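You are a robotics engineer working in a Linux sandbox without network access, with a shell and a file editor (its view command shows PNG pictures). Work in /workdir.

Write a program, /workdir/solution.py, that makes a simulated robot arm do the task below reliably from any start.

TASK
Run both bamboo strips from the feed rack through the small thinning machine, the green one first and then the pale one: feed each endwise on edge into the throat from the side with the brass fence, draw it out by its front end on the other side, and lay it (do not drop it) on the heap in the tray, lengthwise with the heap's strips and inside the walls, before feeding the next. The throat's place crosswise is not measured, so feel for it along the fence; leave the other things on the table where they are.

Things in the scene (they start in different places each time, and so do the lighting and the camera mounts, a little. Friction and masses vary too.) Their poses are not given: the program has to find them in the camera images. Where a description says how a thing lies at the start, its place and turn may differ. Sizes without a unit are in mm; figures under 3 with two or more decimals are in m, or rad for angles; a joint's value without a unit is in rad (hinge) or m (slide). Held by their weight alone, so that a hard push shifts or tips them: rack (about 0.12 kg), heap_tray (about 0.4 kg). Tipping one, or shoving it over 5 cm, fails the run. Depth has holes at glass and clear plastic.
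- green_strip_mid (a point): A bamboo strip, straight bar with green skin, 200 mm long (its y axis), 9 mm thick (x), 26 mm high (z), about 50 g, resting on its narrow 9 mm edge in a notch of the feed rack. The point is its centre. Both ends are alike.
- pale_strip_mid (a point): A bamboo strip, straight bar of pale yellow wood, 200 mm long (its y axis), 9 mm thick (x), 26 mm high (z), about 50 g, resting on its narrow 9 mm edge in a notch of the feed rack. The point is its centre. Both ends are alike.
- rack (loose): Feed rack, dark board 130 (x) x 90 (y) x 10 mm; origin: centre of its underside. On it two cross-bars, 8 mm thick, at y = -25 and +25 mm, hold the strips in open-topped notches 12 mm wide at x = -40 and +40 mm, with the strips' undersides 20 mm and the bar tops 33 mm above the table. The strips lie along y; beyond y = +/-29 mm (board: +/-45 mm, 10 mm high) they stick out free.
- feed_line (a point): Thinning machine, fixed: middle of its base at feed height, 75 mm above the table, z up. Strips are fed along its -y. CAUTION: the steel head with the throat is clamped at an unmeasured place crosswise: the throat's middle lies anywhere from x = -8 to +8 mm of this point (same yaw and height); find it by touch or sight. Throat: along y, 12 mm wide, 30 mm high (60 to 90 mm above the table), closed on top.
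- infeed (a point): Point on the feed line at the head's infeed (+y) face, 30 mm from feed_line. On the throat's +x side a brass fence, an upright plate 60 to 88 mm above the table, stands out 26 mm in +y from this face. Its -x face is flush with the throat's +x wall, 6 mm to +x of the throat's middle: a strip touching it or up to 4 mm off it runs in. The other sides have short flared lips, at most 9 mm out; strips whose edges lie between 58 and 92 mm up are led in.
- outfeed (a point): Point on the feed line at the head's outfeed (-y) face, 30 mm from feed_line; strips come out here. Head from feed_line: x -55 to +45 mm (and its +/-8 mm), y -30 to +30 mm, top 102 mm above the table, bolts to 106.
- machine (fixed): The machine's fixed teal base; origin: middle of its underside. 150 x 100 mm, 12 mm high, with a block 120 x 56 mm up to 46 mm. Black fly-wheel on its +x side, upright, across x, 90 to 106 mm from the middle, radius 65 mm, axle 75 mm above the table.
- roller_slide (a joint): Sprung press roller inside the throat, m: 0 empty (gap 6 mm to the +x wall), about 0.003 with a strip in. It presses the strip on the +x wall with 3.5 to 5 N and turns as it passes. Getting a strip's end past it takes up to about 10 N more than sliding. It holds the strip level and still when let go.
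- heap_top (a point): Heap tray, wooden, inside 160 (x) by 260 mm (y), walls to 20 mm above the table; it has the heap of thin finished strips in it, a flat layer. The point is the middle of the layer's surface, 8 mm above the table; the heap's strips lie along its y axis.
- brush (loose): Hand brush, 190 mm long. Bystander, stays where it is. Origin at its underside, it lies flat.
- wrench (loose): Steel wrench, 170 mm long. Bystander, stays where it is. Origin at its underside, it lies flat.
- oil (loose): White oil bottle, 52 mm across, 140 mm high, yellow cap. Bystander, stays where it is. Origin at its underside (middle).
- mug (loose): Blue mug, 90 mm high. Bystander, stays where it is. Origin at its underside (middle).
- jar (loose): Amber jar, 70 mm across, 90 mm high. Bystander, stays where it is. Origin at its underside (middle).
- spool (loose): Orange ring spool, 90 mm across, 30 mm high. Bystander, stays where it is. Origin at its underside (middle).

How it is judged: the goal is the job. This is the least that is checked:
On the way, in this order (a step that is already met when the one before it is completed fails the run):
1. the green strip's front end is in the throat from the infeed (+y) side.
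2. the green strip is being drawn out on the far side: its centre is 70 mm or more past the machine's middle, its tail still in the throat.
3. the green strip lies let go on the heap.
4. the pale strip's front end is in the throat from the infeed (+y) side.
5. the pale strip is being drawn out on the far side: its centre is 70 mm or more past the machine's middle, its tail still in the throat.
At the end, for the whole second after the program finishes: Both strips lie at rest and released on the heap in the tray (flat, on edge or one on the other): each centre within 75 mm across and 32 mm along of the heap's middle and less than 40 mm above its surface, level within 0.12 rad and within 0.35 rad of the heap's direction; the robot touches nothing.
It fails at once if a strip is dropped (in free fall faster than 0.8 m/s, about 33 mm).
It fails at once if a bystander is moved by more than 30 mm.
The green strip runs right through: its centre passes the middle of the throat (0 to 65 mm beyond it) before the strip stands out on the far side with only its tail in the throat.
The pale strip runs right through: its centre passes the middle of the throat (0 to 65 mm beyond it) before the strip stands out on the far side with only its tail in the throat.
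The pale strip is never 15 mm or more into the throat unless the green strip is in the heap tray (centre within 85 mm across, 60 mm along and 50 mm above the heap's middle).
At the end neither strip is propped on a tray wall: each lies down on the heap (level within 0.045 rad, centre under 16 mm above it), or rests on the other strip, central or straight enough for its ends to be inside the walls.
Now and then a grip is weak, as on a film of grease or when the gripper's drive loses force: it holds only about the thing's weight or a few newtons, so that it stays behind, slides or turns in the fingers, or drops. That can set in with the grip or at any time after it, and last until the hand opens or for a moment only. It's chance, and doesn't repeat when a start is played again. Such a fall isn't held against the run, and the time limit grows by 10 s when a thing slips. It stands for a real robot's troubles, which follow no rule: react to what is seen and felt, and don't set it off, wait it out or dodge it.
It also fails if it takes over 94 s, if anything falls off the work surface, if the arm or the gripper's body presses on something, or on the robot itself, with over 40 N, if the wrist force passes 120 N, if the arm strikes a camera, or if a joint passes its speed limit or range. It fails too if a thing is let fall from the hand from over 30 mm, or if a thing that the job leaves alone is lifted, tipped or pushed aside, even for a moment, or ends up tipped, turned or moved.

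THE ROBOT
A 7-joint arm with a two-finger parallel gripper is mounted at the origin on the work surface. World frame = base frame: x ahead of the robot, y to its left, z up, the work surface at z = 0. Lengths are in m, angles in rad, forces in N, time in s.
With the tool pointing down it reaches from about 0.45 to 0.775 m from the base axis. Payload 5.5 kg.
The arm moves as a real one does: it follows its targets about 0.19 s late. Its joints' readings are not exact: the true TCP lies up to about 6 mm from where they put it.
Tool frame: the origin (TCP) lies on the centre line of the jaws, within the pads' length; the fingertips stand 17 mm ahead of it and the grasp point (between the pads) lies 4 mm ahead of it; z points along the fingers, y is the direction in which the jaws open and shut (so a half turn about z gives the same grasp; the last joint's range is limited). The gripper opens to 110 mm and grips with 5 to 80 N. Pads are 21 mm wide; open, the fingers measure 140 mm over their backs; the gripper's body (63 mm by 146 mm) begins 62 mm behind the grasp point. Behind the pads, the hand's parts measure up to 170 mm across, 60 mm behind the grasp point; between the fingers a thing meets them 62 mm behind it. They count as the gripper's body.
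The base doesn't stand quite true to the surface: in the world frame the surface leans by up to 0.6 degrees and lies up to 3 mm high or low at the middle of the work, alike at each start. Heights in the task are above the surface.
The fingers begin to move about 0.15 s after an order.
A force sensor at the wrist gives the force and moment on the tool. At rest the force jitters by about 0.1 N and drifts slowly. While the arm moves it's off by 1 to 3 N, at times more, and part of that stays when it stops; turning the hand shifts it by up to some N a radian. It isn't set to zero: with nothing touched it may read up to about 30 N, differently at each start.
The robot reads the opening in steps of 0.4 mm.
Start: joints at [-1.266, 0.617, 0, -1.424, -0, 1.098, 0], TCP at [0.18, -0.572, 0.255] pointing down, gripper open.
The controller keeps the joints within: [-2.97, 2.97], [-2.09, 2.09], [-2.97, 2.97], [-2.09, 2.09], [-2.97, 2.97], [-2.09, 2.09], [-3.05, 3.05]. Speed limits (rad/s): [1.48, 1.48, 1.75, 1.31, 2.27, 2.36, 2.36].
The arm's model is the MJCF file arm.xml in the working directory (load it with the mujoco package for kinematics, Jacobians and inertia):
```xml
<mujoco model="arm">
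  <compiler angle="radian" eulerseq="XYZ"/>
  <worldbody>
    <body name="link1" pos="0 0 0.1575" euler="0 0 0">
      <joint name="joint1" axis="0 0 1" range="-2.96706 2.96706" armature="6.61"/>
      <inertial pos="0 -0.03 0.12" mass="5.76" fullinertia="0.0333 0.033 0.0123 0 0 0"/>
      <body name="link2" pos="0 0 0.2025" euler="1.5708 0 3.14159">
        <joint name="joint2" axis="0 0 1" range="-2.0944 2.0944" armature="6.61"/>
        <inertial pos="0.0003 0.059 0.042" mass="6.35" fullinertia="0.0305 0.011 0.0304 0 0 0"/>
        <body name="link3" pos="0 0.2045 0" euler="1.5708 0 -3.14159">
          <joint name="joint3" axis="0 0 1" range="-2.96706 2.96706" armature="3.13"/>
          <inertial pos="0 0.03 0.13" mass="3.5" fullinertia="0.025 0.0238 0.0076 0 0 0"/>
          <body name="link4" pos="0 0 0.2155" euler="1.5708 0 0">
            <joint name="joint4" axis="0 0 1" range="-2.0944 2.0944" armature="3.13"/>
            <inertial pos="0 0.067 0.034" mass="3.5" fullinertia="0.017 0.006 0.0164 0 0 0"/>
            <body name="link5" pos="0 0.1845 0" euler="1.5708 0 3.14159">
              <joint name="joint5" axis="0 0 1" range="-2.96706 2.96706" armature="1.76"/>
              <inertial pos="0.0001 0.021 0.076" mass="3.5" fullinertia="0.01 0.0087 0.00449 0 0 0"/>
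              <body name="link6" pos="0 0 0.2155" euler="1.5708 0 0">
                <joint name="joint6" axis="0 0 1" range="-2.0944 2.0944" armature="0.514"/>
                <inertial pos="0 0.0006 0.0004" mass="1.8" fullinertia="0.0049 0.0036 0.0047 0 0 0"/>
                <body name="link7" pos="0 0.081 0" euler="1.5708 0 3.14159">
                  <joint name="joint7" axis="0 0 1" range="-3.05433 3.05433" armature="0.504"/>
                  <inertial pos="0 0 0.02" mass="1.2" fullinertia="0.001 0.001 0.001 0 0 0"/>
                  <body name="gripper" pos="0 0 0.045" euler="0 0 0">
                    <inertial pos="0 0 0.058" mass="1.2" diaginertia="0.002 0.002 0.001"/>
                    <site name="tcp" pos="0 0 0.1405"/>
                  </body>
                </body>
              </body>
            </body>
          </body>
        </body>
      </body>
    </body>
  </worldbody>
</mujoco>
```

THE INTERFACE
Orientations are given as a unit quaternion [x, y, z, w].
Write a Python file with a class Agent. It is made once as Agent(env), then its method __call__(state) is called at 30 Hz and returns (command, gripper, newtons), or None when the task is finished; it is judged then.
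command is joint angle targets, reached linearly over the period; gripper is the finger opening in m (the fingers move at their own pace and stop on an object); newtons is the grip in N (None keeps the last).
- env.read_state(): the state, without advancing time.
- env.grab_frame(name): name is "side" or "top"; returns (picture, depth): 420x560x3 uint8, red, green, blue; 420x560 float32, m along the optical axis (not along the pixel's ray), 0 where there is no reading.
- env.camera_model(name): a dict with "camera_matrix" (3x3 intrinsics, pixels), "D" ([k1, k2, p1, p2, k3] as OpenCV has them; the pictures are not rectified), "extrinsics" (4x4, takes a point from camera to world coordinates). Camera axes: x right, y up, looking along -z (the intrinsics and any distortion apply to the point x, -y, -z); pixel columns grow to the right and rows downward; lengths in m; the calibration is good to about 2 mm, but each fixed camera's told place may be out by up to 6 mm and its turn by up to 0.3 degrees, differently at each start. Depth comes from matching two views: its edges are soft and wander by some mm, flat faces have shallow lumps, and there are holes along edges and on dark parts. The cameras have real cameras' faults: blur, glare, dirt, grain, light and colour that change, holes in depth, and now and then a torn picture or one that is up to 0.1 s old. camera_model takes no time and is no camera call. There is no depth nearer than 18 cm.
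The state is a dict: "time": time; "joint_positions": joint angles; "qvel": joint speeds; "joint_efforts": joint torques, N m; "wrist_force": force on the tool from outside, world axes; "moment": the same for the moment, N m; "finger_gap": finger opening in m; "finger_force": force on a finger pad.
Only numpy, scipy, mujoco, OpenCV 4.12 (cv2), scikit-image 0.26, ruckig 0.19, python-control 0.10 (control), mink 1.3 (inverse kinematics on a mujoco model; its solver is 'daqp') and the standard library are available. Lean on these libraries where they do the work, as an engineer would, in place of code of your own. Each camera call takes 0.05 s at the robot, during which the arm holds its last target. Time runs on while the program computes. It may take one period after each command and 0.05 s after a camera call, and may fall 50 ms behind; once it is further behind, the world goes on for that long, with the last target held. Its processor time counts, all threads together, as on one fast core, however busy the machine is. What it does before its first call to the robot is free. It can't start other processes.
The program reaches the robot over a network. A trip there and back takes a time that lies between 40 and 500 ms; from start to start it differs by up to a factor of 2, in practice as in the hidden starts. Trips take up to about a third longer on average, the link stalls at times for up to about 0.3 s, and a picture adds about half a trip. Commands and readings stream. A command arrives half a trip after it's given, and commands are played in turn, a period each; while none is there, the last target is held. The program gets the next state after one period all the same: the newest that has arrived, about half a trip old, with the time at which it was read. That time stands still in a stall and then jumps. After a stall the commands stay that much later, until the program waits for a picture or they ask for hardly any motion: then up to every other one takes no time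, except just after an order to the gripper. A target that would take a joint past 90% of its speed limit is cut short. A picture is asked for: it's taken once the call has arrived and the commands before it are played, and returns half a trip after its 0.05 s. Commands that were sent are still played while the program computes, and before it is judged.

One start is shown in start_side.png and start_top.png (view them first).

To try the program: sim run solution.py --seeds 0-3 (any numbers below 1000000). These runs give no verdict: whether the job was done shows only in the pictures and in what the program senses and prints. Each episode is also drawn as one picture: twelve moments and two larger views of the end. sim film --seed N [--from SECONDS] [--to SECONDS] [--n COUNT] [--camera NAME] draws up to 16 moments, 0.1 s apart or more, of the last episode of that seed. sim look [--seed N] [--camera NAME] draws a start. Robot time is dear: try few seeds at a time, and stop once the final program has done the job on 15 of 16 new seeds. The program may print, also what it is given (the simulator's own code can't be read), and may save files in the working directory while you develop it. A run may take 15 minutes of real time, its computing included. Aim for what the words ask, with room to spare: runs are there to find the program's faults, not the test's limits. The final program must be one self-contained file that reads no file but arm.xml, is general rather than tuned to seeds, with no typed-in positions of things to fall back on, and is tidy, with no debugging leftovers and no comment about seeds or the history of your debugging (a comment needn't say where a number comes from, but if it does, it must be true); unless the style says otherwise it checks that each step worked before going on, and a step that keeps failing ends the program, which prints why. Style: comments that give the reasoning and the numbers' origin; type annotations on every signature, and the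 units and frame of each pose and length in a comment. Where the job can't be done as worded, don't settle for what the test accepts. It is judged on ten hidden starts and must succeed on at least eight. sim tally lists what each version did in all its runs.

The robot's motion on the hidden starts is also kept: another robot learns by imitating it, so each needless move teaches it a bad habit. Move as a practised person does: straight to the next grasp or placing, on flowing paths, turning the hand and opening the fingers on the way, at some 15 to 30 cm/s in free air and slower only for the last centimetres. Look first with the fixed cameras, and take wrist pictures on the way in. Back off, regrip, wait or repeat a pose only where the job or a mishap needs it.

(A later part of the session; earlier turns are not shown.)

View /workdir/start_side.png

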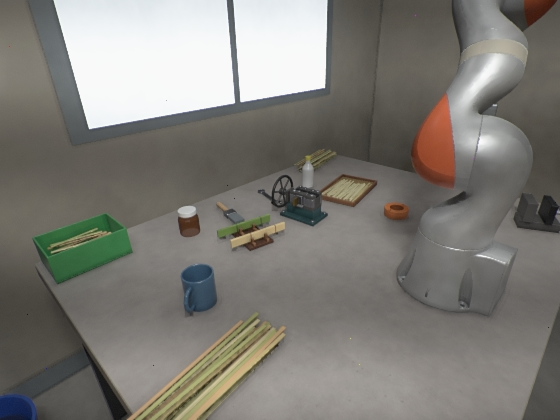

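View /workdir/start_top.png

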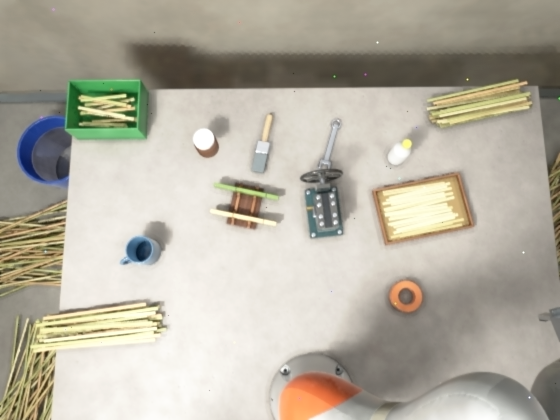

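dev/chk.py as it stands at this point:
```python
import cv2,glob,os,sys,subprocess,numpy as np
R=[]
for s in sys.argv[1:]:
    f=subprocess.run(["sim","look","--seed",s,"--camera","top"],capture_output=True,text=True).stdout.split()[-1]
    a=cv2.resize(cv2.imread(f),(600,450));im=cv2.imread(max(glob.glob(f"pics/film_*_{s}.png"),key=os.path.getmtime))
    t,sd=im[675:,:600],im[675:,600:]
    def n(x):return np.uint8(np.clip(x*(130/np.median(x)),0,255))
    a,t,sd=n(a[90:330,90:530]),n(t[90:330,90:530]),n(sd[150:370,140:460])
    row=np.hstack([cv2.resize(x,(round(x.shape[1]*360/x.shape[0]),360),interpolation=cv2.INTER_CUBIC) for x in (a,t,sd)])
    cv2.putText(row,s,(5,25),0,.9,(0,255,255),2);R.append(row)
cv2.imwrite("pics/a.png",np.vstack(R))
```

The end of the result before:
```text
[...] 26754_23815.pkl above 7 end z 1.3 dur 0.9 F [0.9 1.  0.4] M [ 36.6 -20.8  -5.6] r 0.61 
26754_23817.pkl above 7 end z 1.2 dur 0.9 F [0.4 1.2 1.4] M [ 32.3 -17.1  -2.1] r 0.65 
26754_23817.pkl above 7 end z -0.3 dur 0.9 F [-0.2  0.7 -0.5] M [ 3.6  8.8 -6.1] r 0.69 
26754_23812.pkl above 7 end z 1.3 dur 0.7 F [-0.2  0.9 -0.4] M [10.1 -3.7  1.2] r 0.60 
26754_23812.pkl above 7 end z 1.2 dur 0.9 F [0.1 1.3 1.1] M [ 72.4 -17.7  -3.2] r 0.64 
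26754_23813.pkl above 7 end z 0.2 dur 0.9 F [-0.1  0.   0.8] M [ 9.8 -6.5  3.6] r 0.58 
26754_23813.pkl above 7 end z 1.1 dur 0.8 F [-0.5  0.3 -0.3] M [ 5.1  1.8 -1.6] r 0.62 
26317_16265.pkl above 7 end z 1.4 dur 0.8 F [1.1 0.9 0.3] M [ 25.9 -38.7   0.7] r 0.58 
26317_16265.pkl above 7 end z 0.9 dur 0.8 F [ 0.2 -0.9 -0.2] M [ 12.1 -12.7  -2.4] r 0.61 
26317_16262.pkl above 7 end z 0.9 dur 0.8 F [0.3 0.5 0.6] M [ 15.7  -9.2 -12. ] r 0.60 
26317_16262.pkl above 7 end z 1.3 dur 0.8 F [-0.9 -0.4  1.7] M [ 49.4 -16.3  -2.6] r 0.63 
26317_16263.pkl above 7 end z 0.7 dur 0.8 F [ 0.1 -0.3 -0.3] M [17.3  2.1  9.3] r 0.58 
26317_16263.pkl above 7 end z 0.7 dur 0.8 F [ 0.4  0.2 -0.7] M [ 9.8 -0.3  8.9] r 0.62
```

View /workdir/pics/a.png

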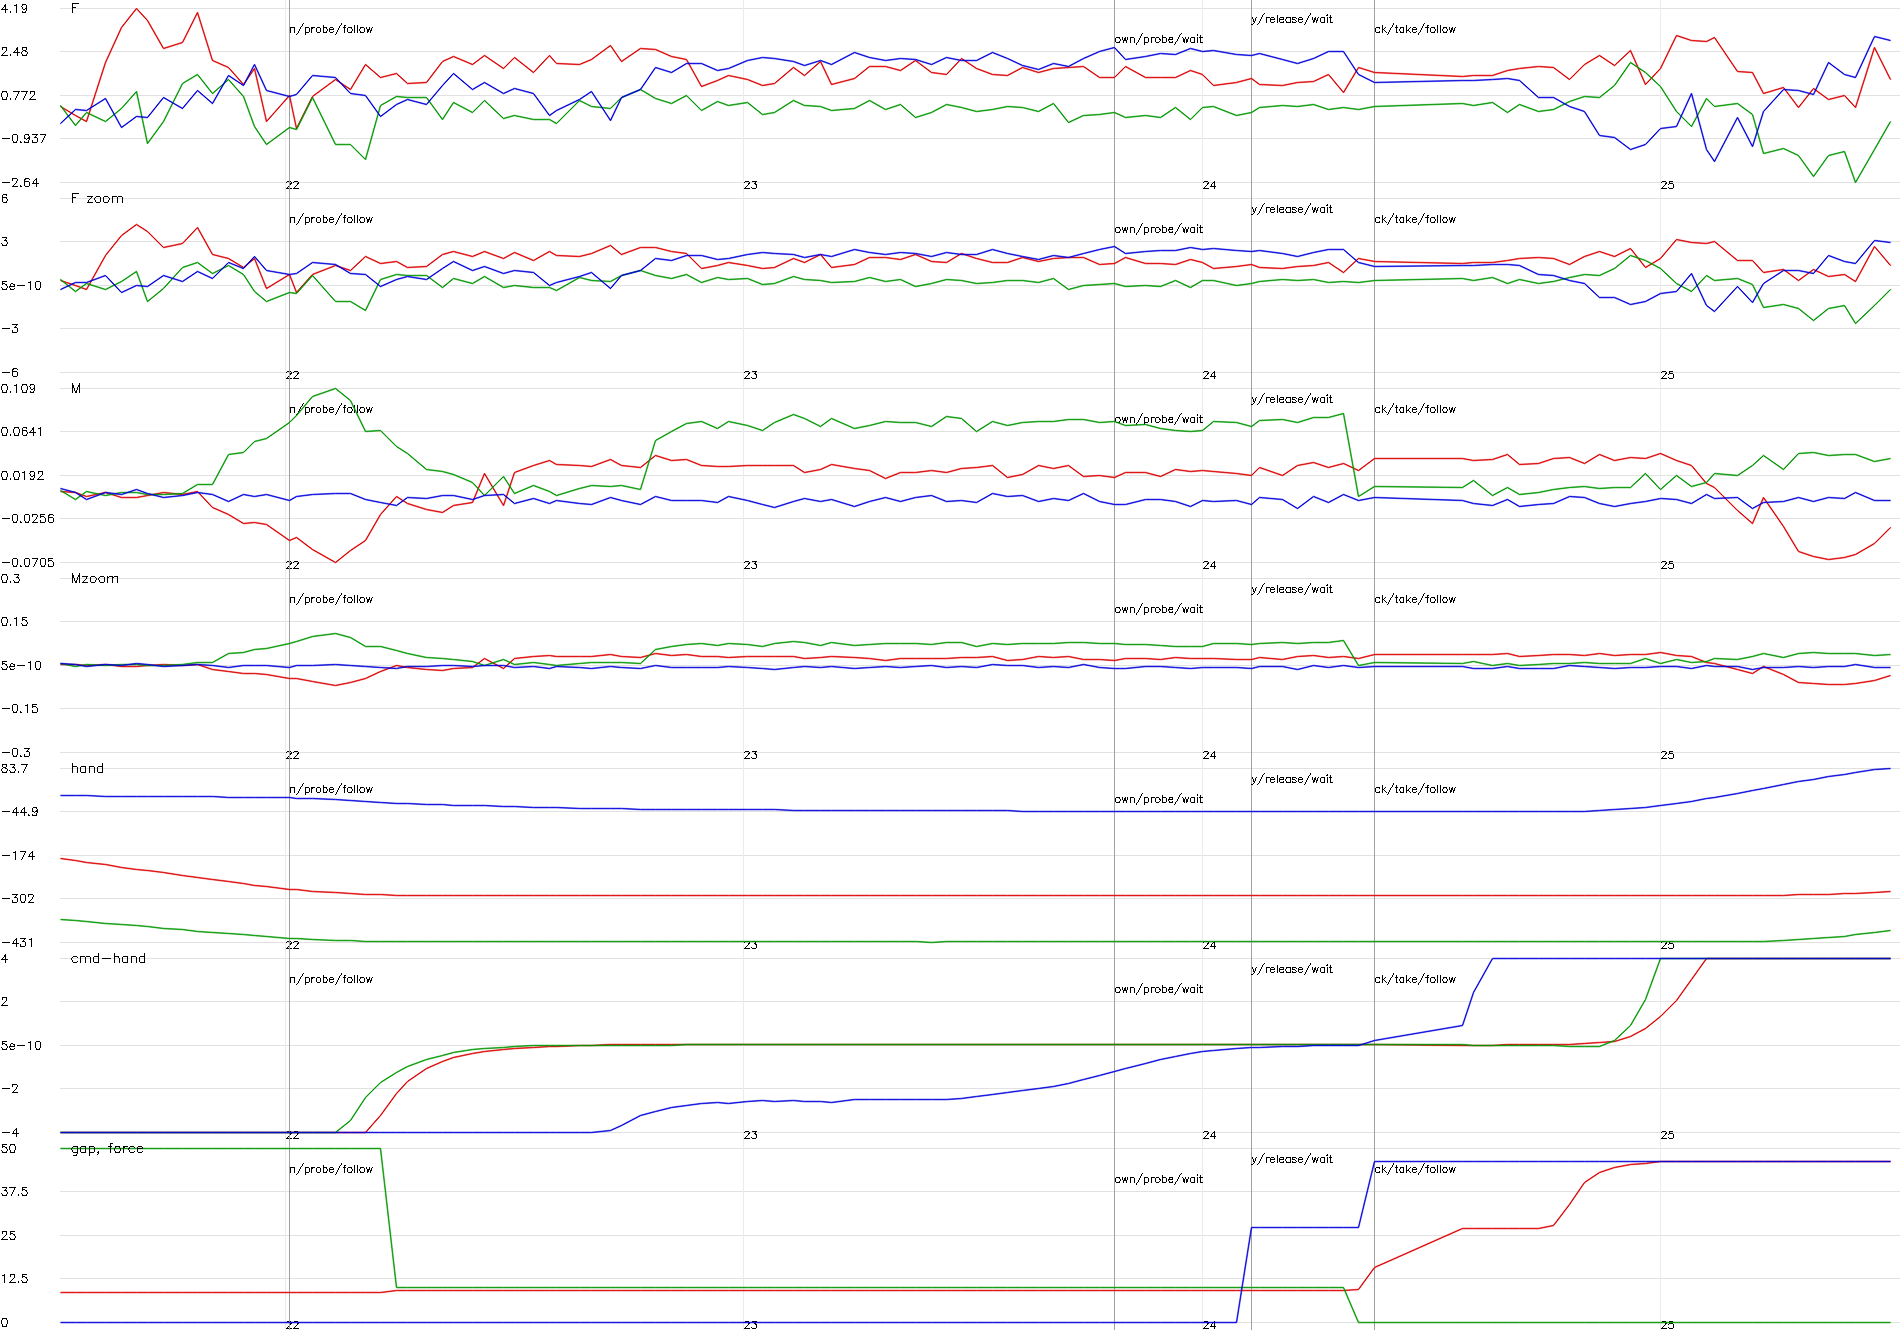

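```bash
cd /workdir && md5sum solution.py; sim run solution.py --seeds 108-111 | grep -v "drawn\|printed:"; python dev/chk.py 108 109 110 111
```

View /workdir/pics/a.png

```text
737550edc1a2b425ce3a215509597287  solution.py
seed 108: ran (36.15 s, 0.64 s of it while the program computed)
  peaks (forces smoothed over 0.04 s; joint_speed as a share of its limit): {'wrist_N': 19.74, 'joint_speed': 0.53}
    The pale strip: it stayed behind as the hand pulled.
    Both strips lie on the heap.
seed 109: ran (36.53 s, 0.67 s of it while the program computed)
  peaks (forces smoothed over 0.04 s; joint_speed as a share of its limit): {'wrist_N': 21.66, 'joint_speed': 0.48}
    Both strips lie on the heap.
seed 110: ran (42.32 s, 0.68 s of it while the program computed)
  peaks (forces smoothed over 0.04 s; joint_speed as a share of its limit): {'wrist_N': 21.53, 'joint_speed': 0.5}
    The pale strip: it slipped as it was lifted.
    Both strips lie on the heap.
seed 111: ran (35.75 s, 0.65 s of it while the program computed)
  peaks (forces smoothed over 0.04 s; joint_speed as a share of its limit): {'wrist_N': 19.41, 'joint_speed': 0.51}
    Both strips lie on the heap.
4 run
```

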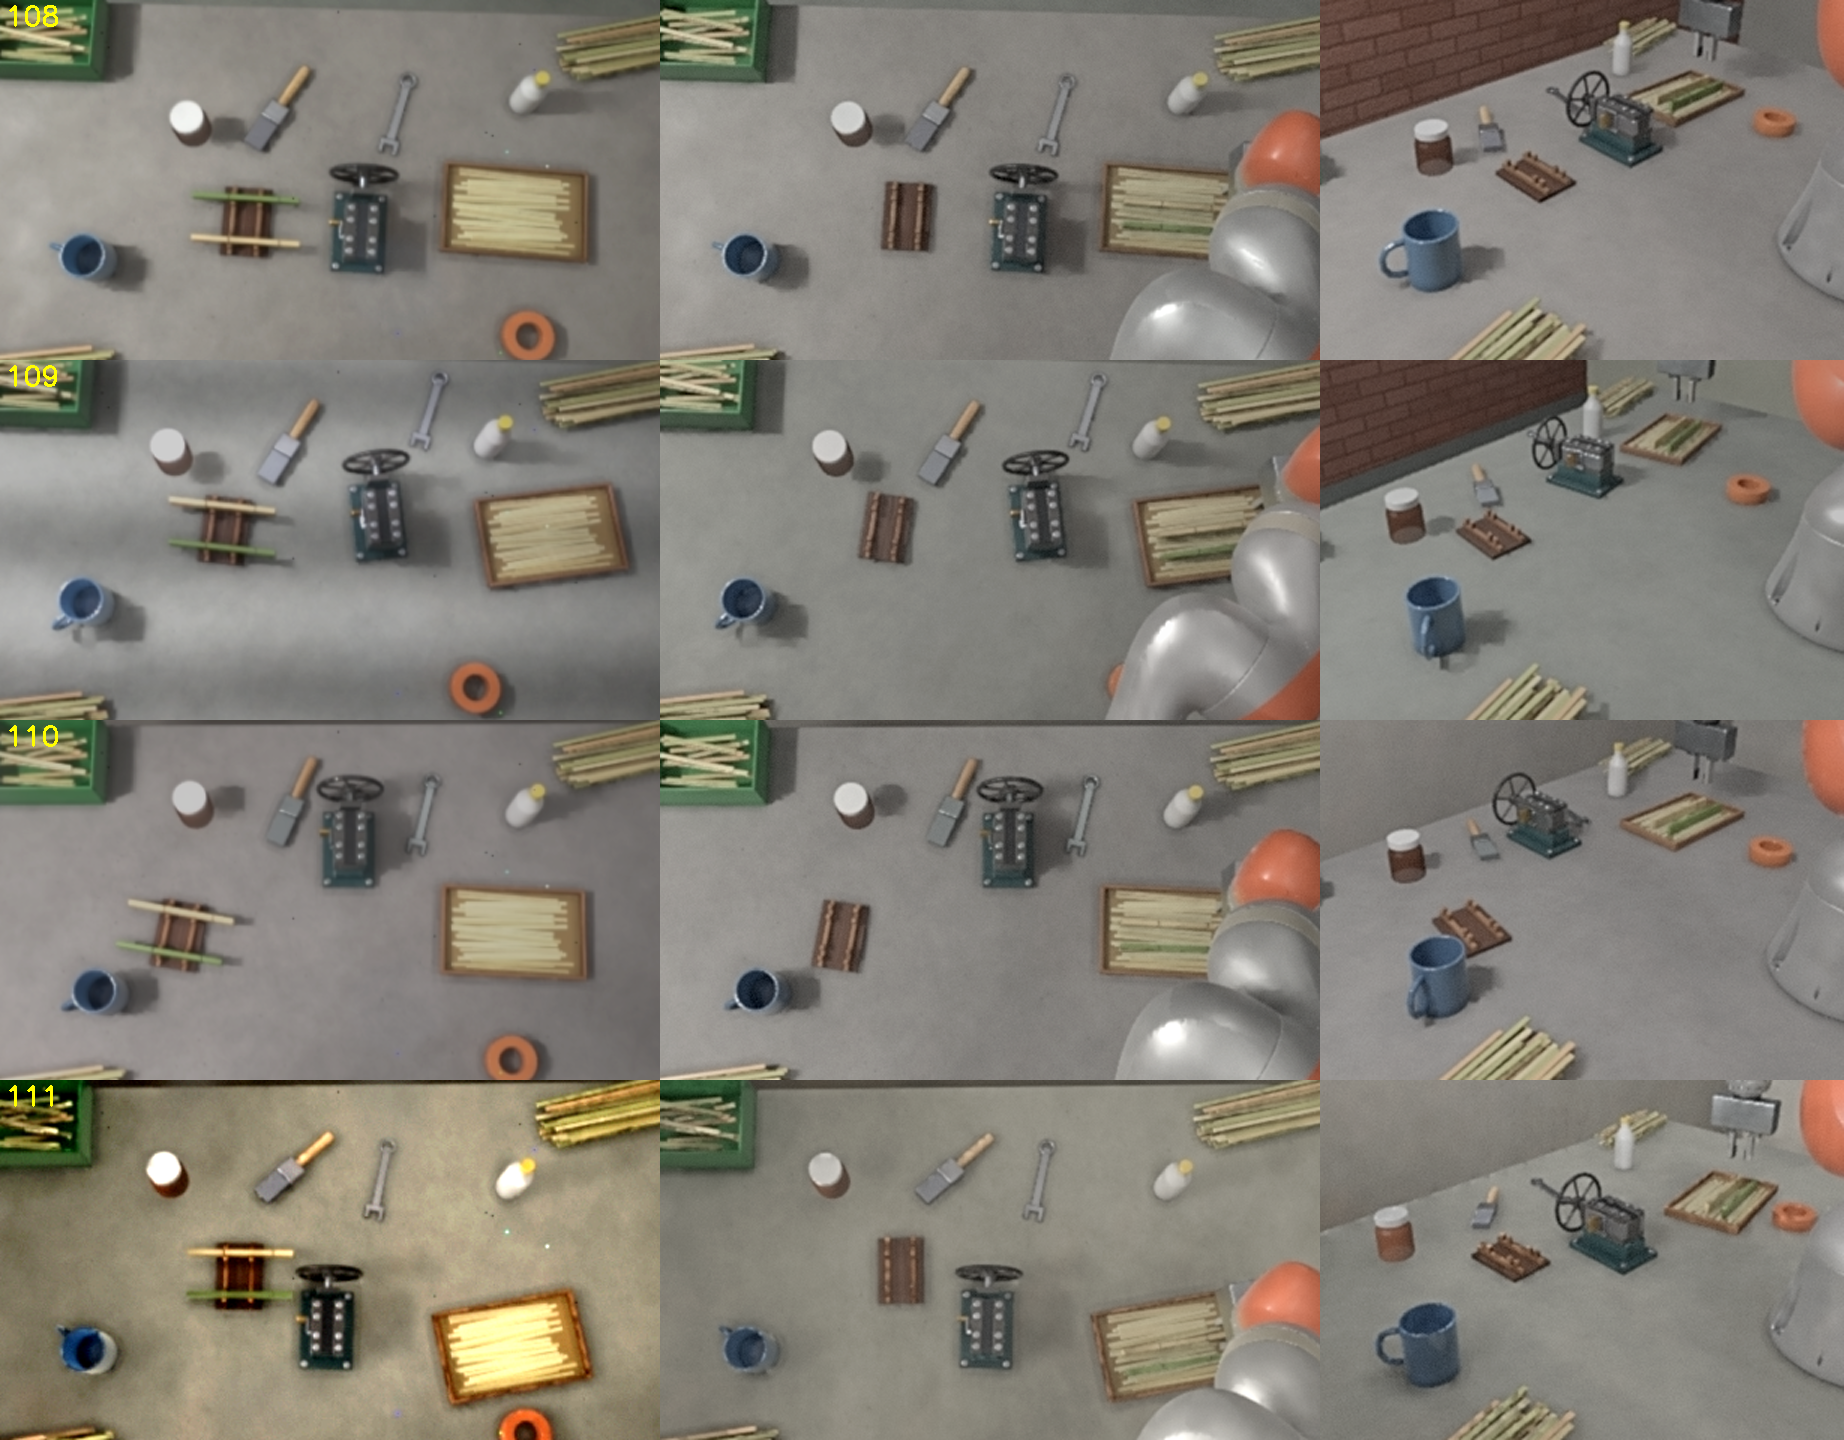

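```bash
cd /workdir && sim run solution.py --seeds 112-115 | grep -v "drawn\|printed:"; python dev/chk.py 112 113 114 115
```

View /workdir/pics/a.png

```text
seed 112: ran (37.85 s, 0.71 s of it while the program computed)
  peaks (forces smoothed over 0.04 s; joint_speed as a share of its limit): {'wrist_N': 21.05, 'joint_speed': 0.41}
    Both strips lie on the heap.
seed 113: ran (43.43 s, 0.66 s of it while the program computed)
  peaks (forces smoothed over 0.04 s; joint_speed as a share of its limit): {'wrist_N': 21.16, 'joint_speed': 0.44}
    The green strip: it stayed behind as the hand pulled.
    The pale strip: it slipped as it was lifted.
    Both strips lie on the heap.
seed 114: ran (37.47 s, 0.69 s of it while the program computed)
  peaks (forces smoothed over 0.04 s; joint_speed as a share of its limit): {'wrist_N': 20.2, 'joint_speed': 0.46}
    Both strips lie on the heap.
seed 115: ran (41.09 s, 0.68 s of it while the program computed)
  peaks (forces smoothed over 0.04 s; joint_speed as a share of its limit): {'wrist_N': 22.15, 'joint_speed': 0.58}
    The pale strip: it slipped as it was lifted.
    Both strips lie on the heap.
4 run
```

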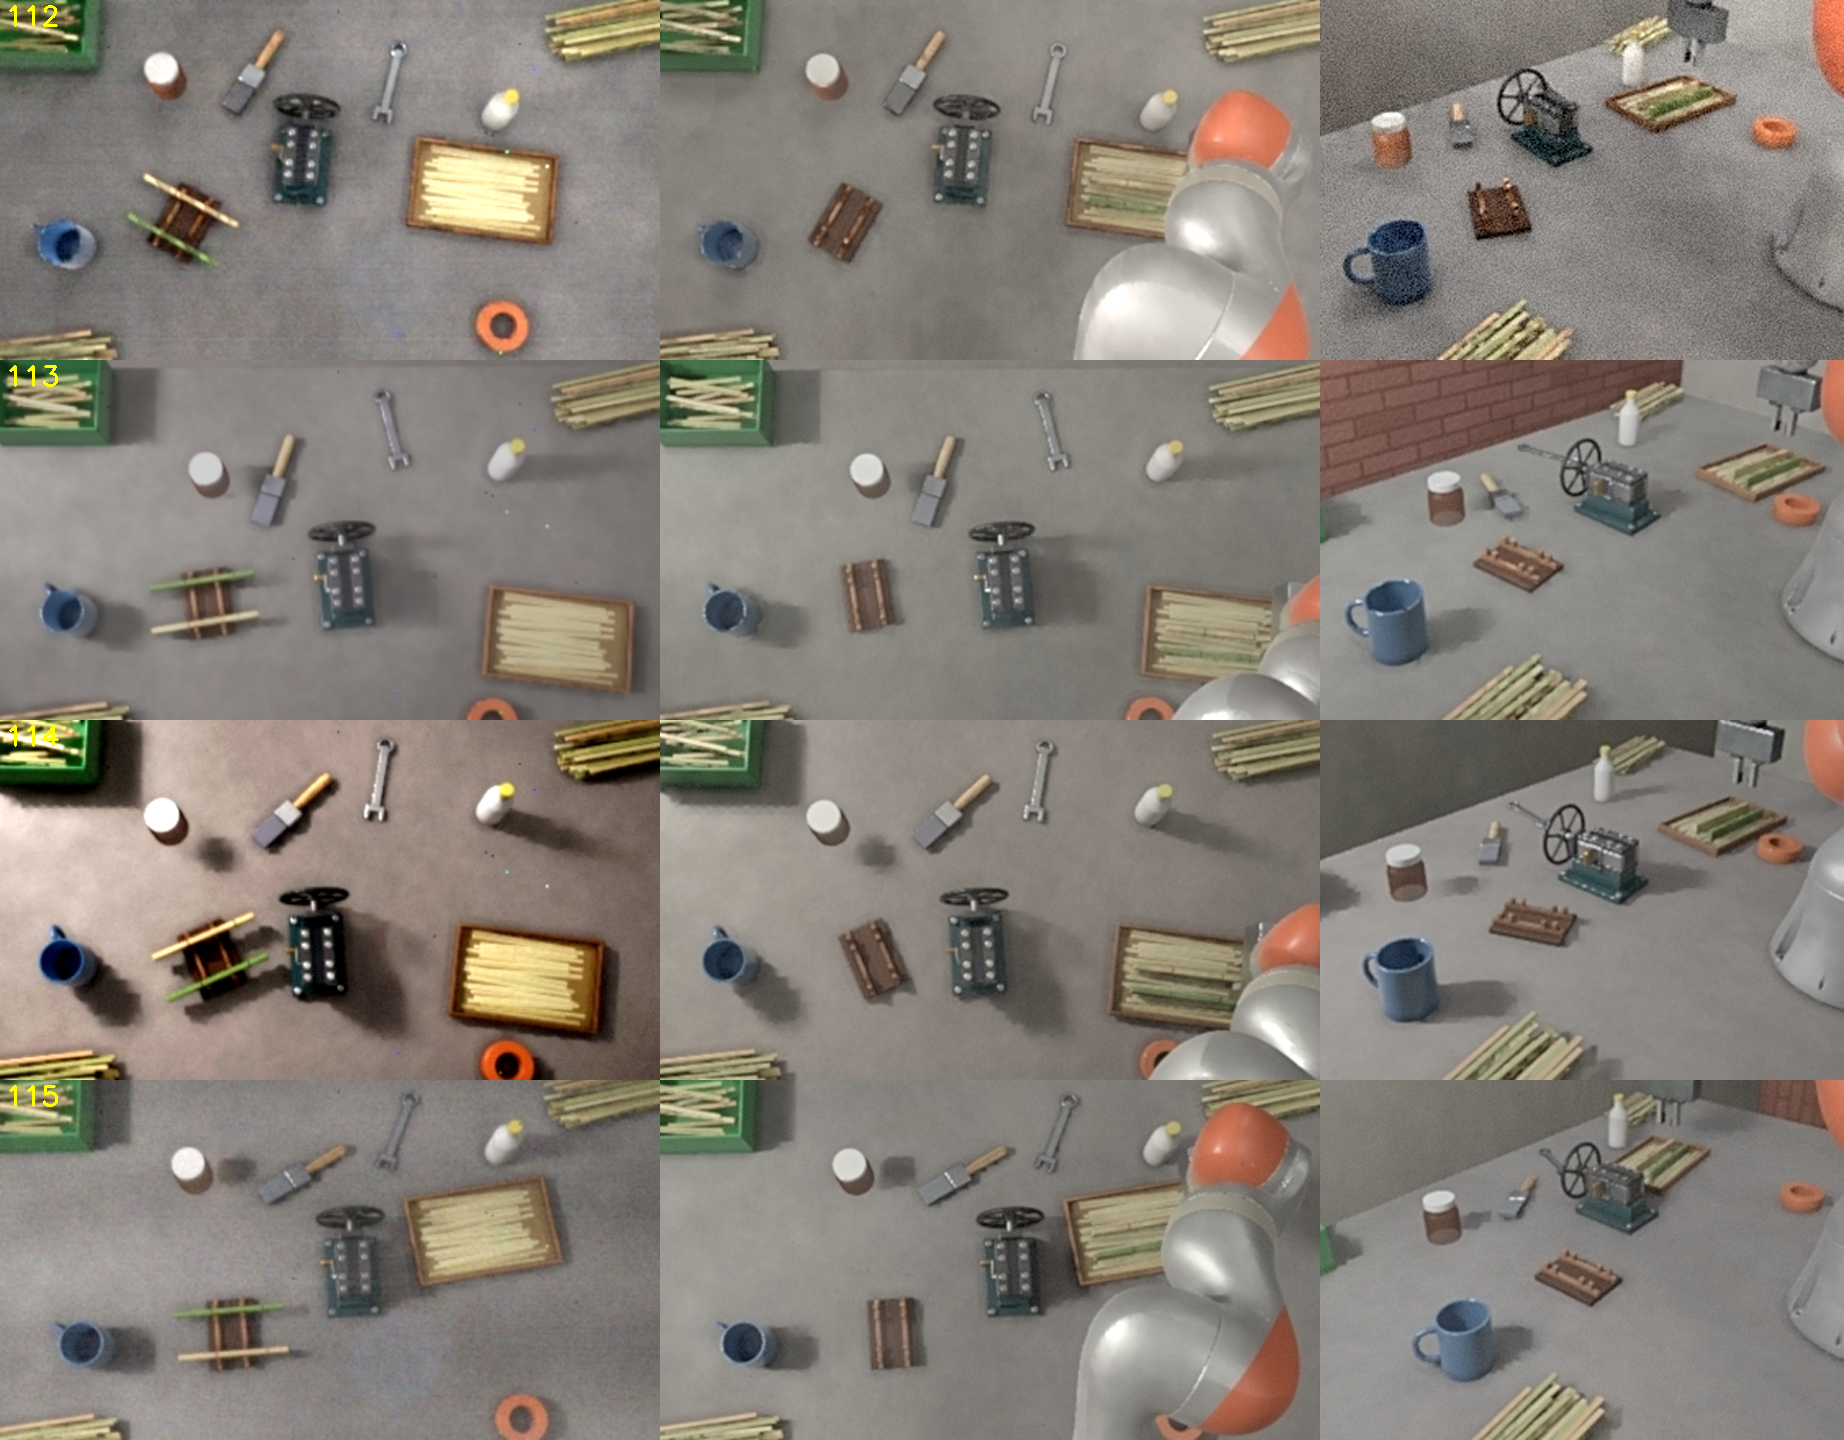

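```bash
cd /workdir && sim run solution.py --seeds 116-119 | grep -v "drawn\|printed:"; python dev/chk.py 116 117 118 119
```

View /workdir/pics/a.png

```text
seed 116: ran (38.58 s, 0.62 s of it while the program computed)
  peaks (forces smoothed over 0.04 s; joint_speed as a share of its limit): {'wrist_N': 22.14, 'joint_speed': 0.43}
    Both strips lie on the heap.
seed 117: ran (39.08 s, 0.64 s of it while the program computed)
  peaks (forces smoothed over 0.04 s; joint_speed as a share of its limit): {'wrist_N': 19.82, 'joint_speed': 0.42}
    Both strips lie on the heap.
seed 118: ran (37.58 s, 0.65 s of it while the program computed)
  peaks (forces smoothed over 0.04 s; joint_speed as a share of its limit): {'wrist_N': 18.87, 'joint_speed': 0.5}
    Both strips lie on the heap.
seed 119: ran (37.28 s, 0.63 s of it while the program computed)
  peaks (forces smoothed over 0.04 s; joint_speed as a share of its limit): {'wrist_N': 18.9, 'joint_speed': 0.44}
    Both strips lie on the heap.
4 run
```

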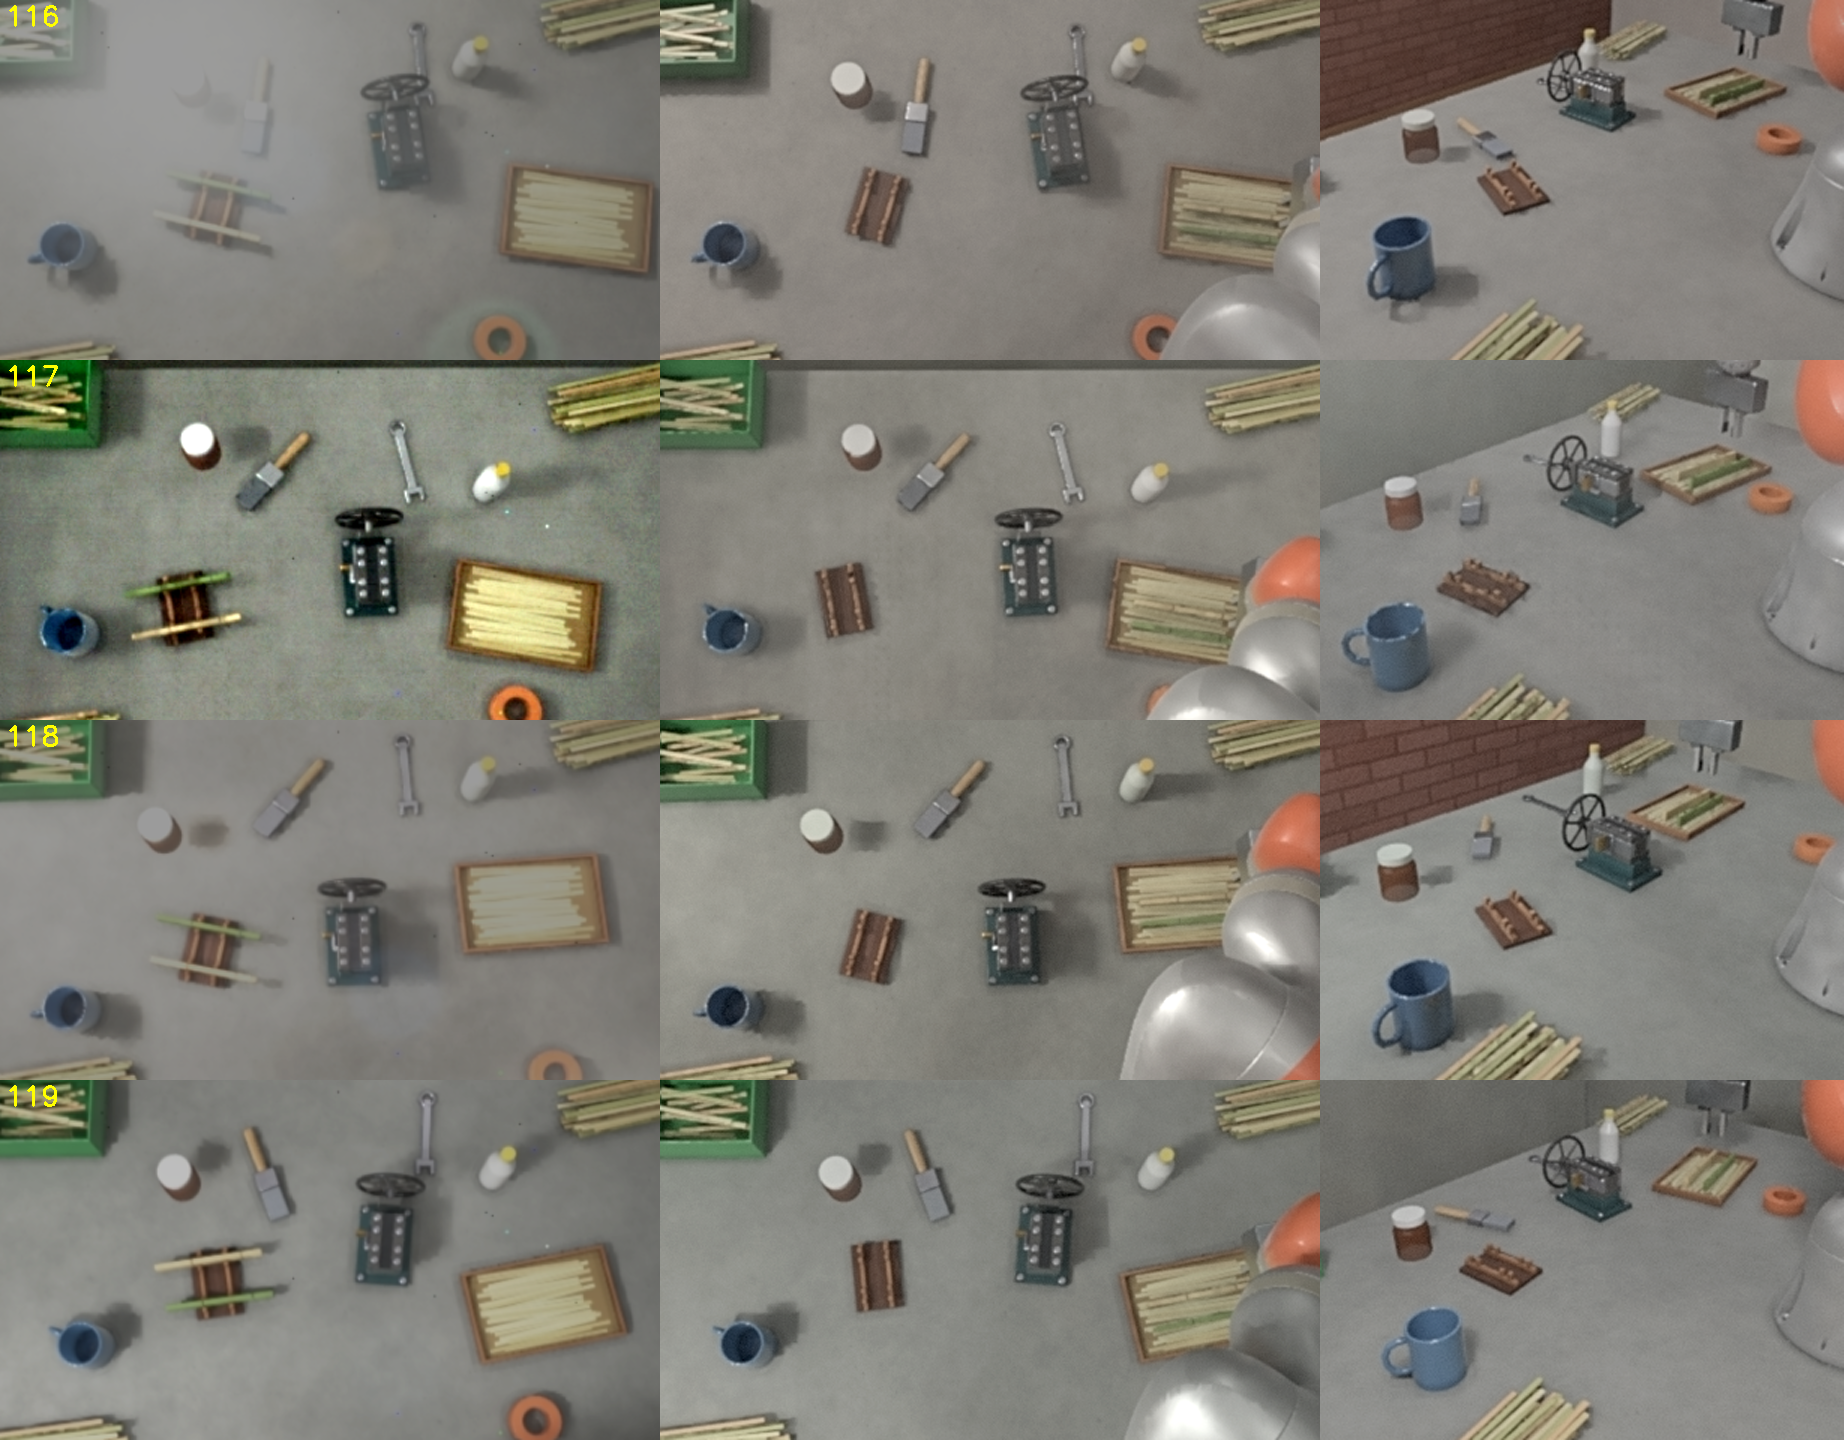

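```bash
cd /workdir && sim run solution.py --seeds 120-123 | grep -v "drawn\|printed:"; python dev/chk.py 120 121 122 123
```

View /workdir/pics/a.png

```text
seed 120: ran (35.18 s, 0.74 s of it while the program computed)
  peaks (forces smoothed over 0.04 s; joint_speed as a share of its limit): {'wrist_N': 21.05, 'joint_speed': 0.47}
    Both strips lie on the heap.
seed 121: ran (39.64 s, 0.64 s of it while the program computed)
  peaks (forces smoothed over 0.04 s; joint_speed as a share of its limit): {'wrist_N': 18.67, 'joint_speed': 0.53}
    Both strips lie on the heap.
seed 122: ran (36.45 s, 0.64 s of it while the program computed)
  peaks (forces smoothed over 0.04 s; joint_speed as a share of its limit): {'wrist_N': 21.58, 'joint_speed': 0.67}
    Both strips lie on the heap.
seed 123: ran (35.73 s, 0.68 s of it while the program computed)
  peaks (forces smoothed over 0.04 s; joint_speed as a share of its limit): {'wrist_N': 20.07, 'joint_speed': 0.57}
    Both strips lie on the heap.
4 run
```

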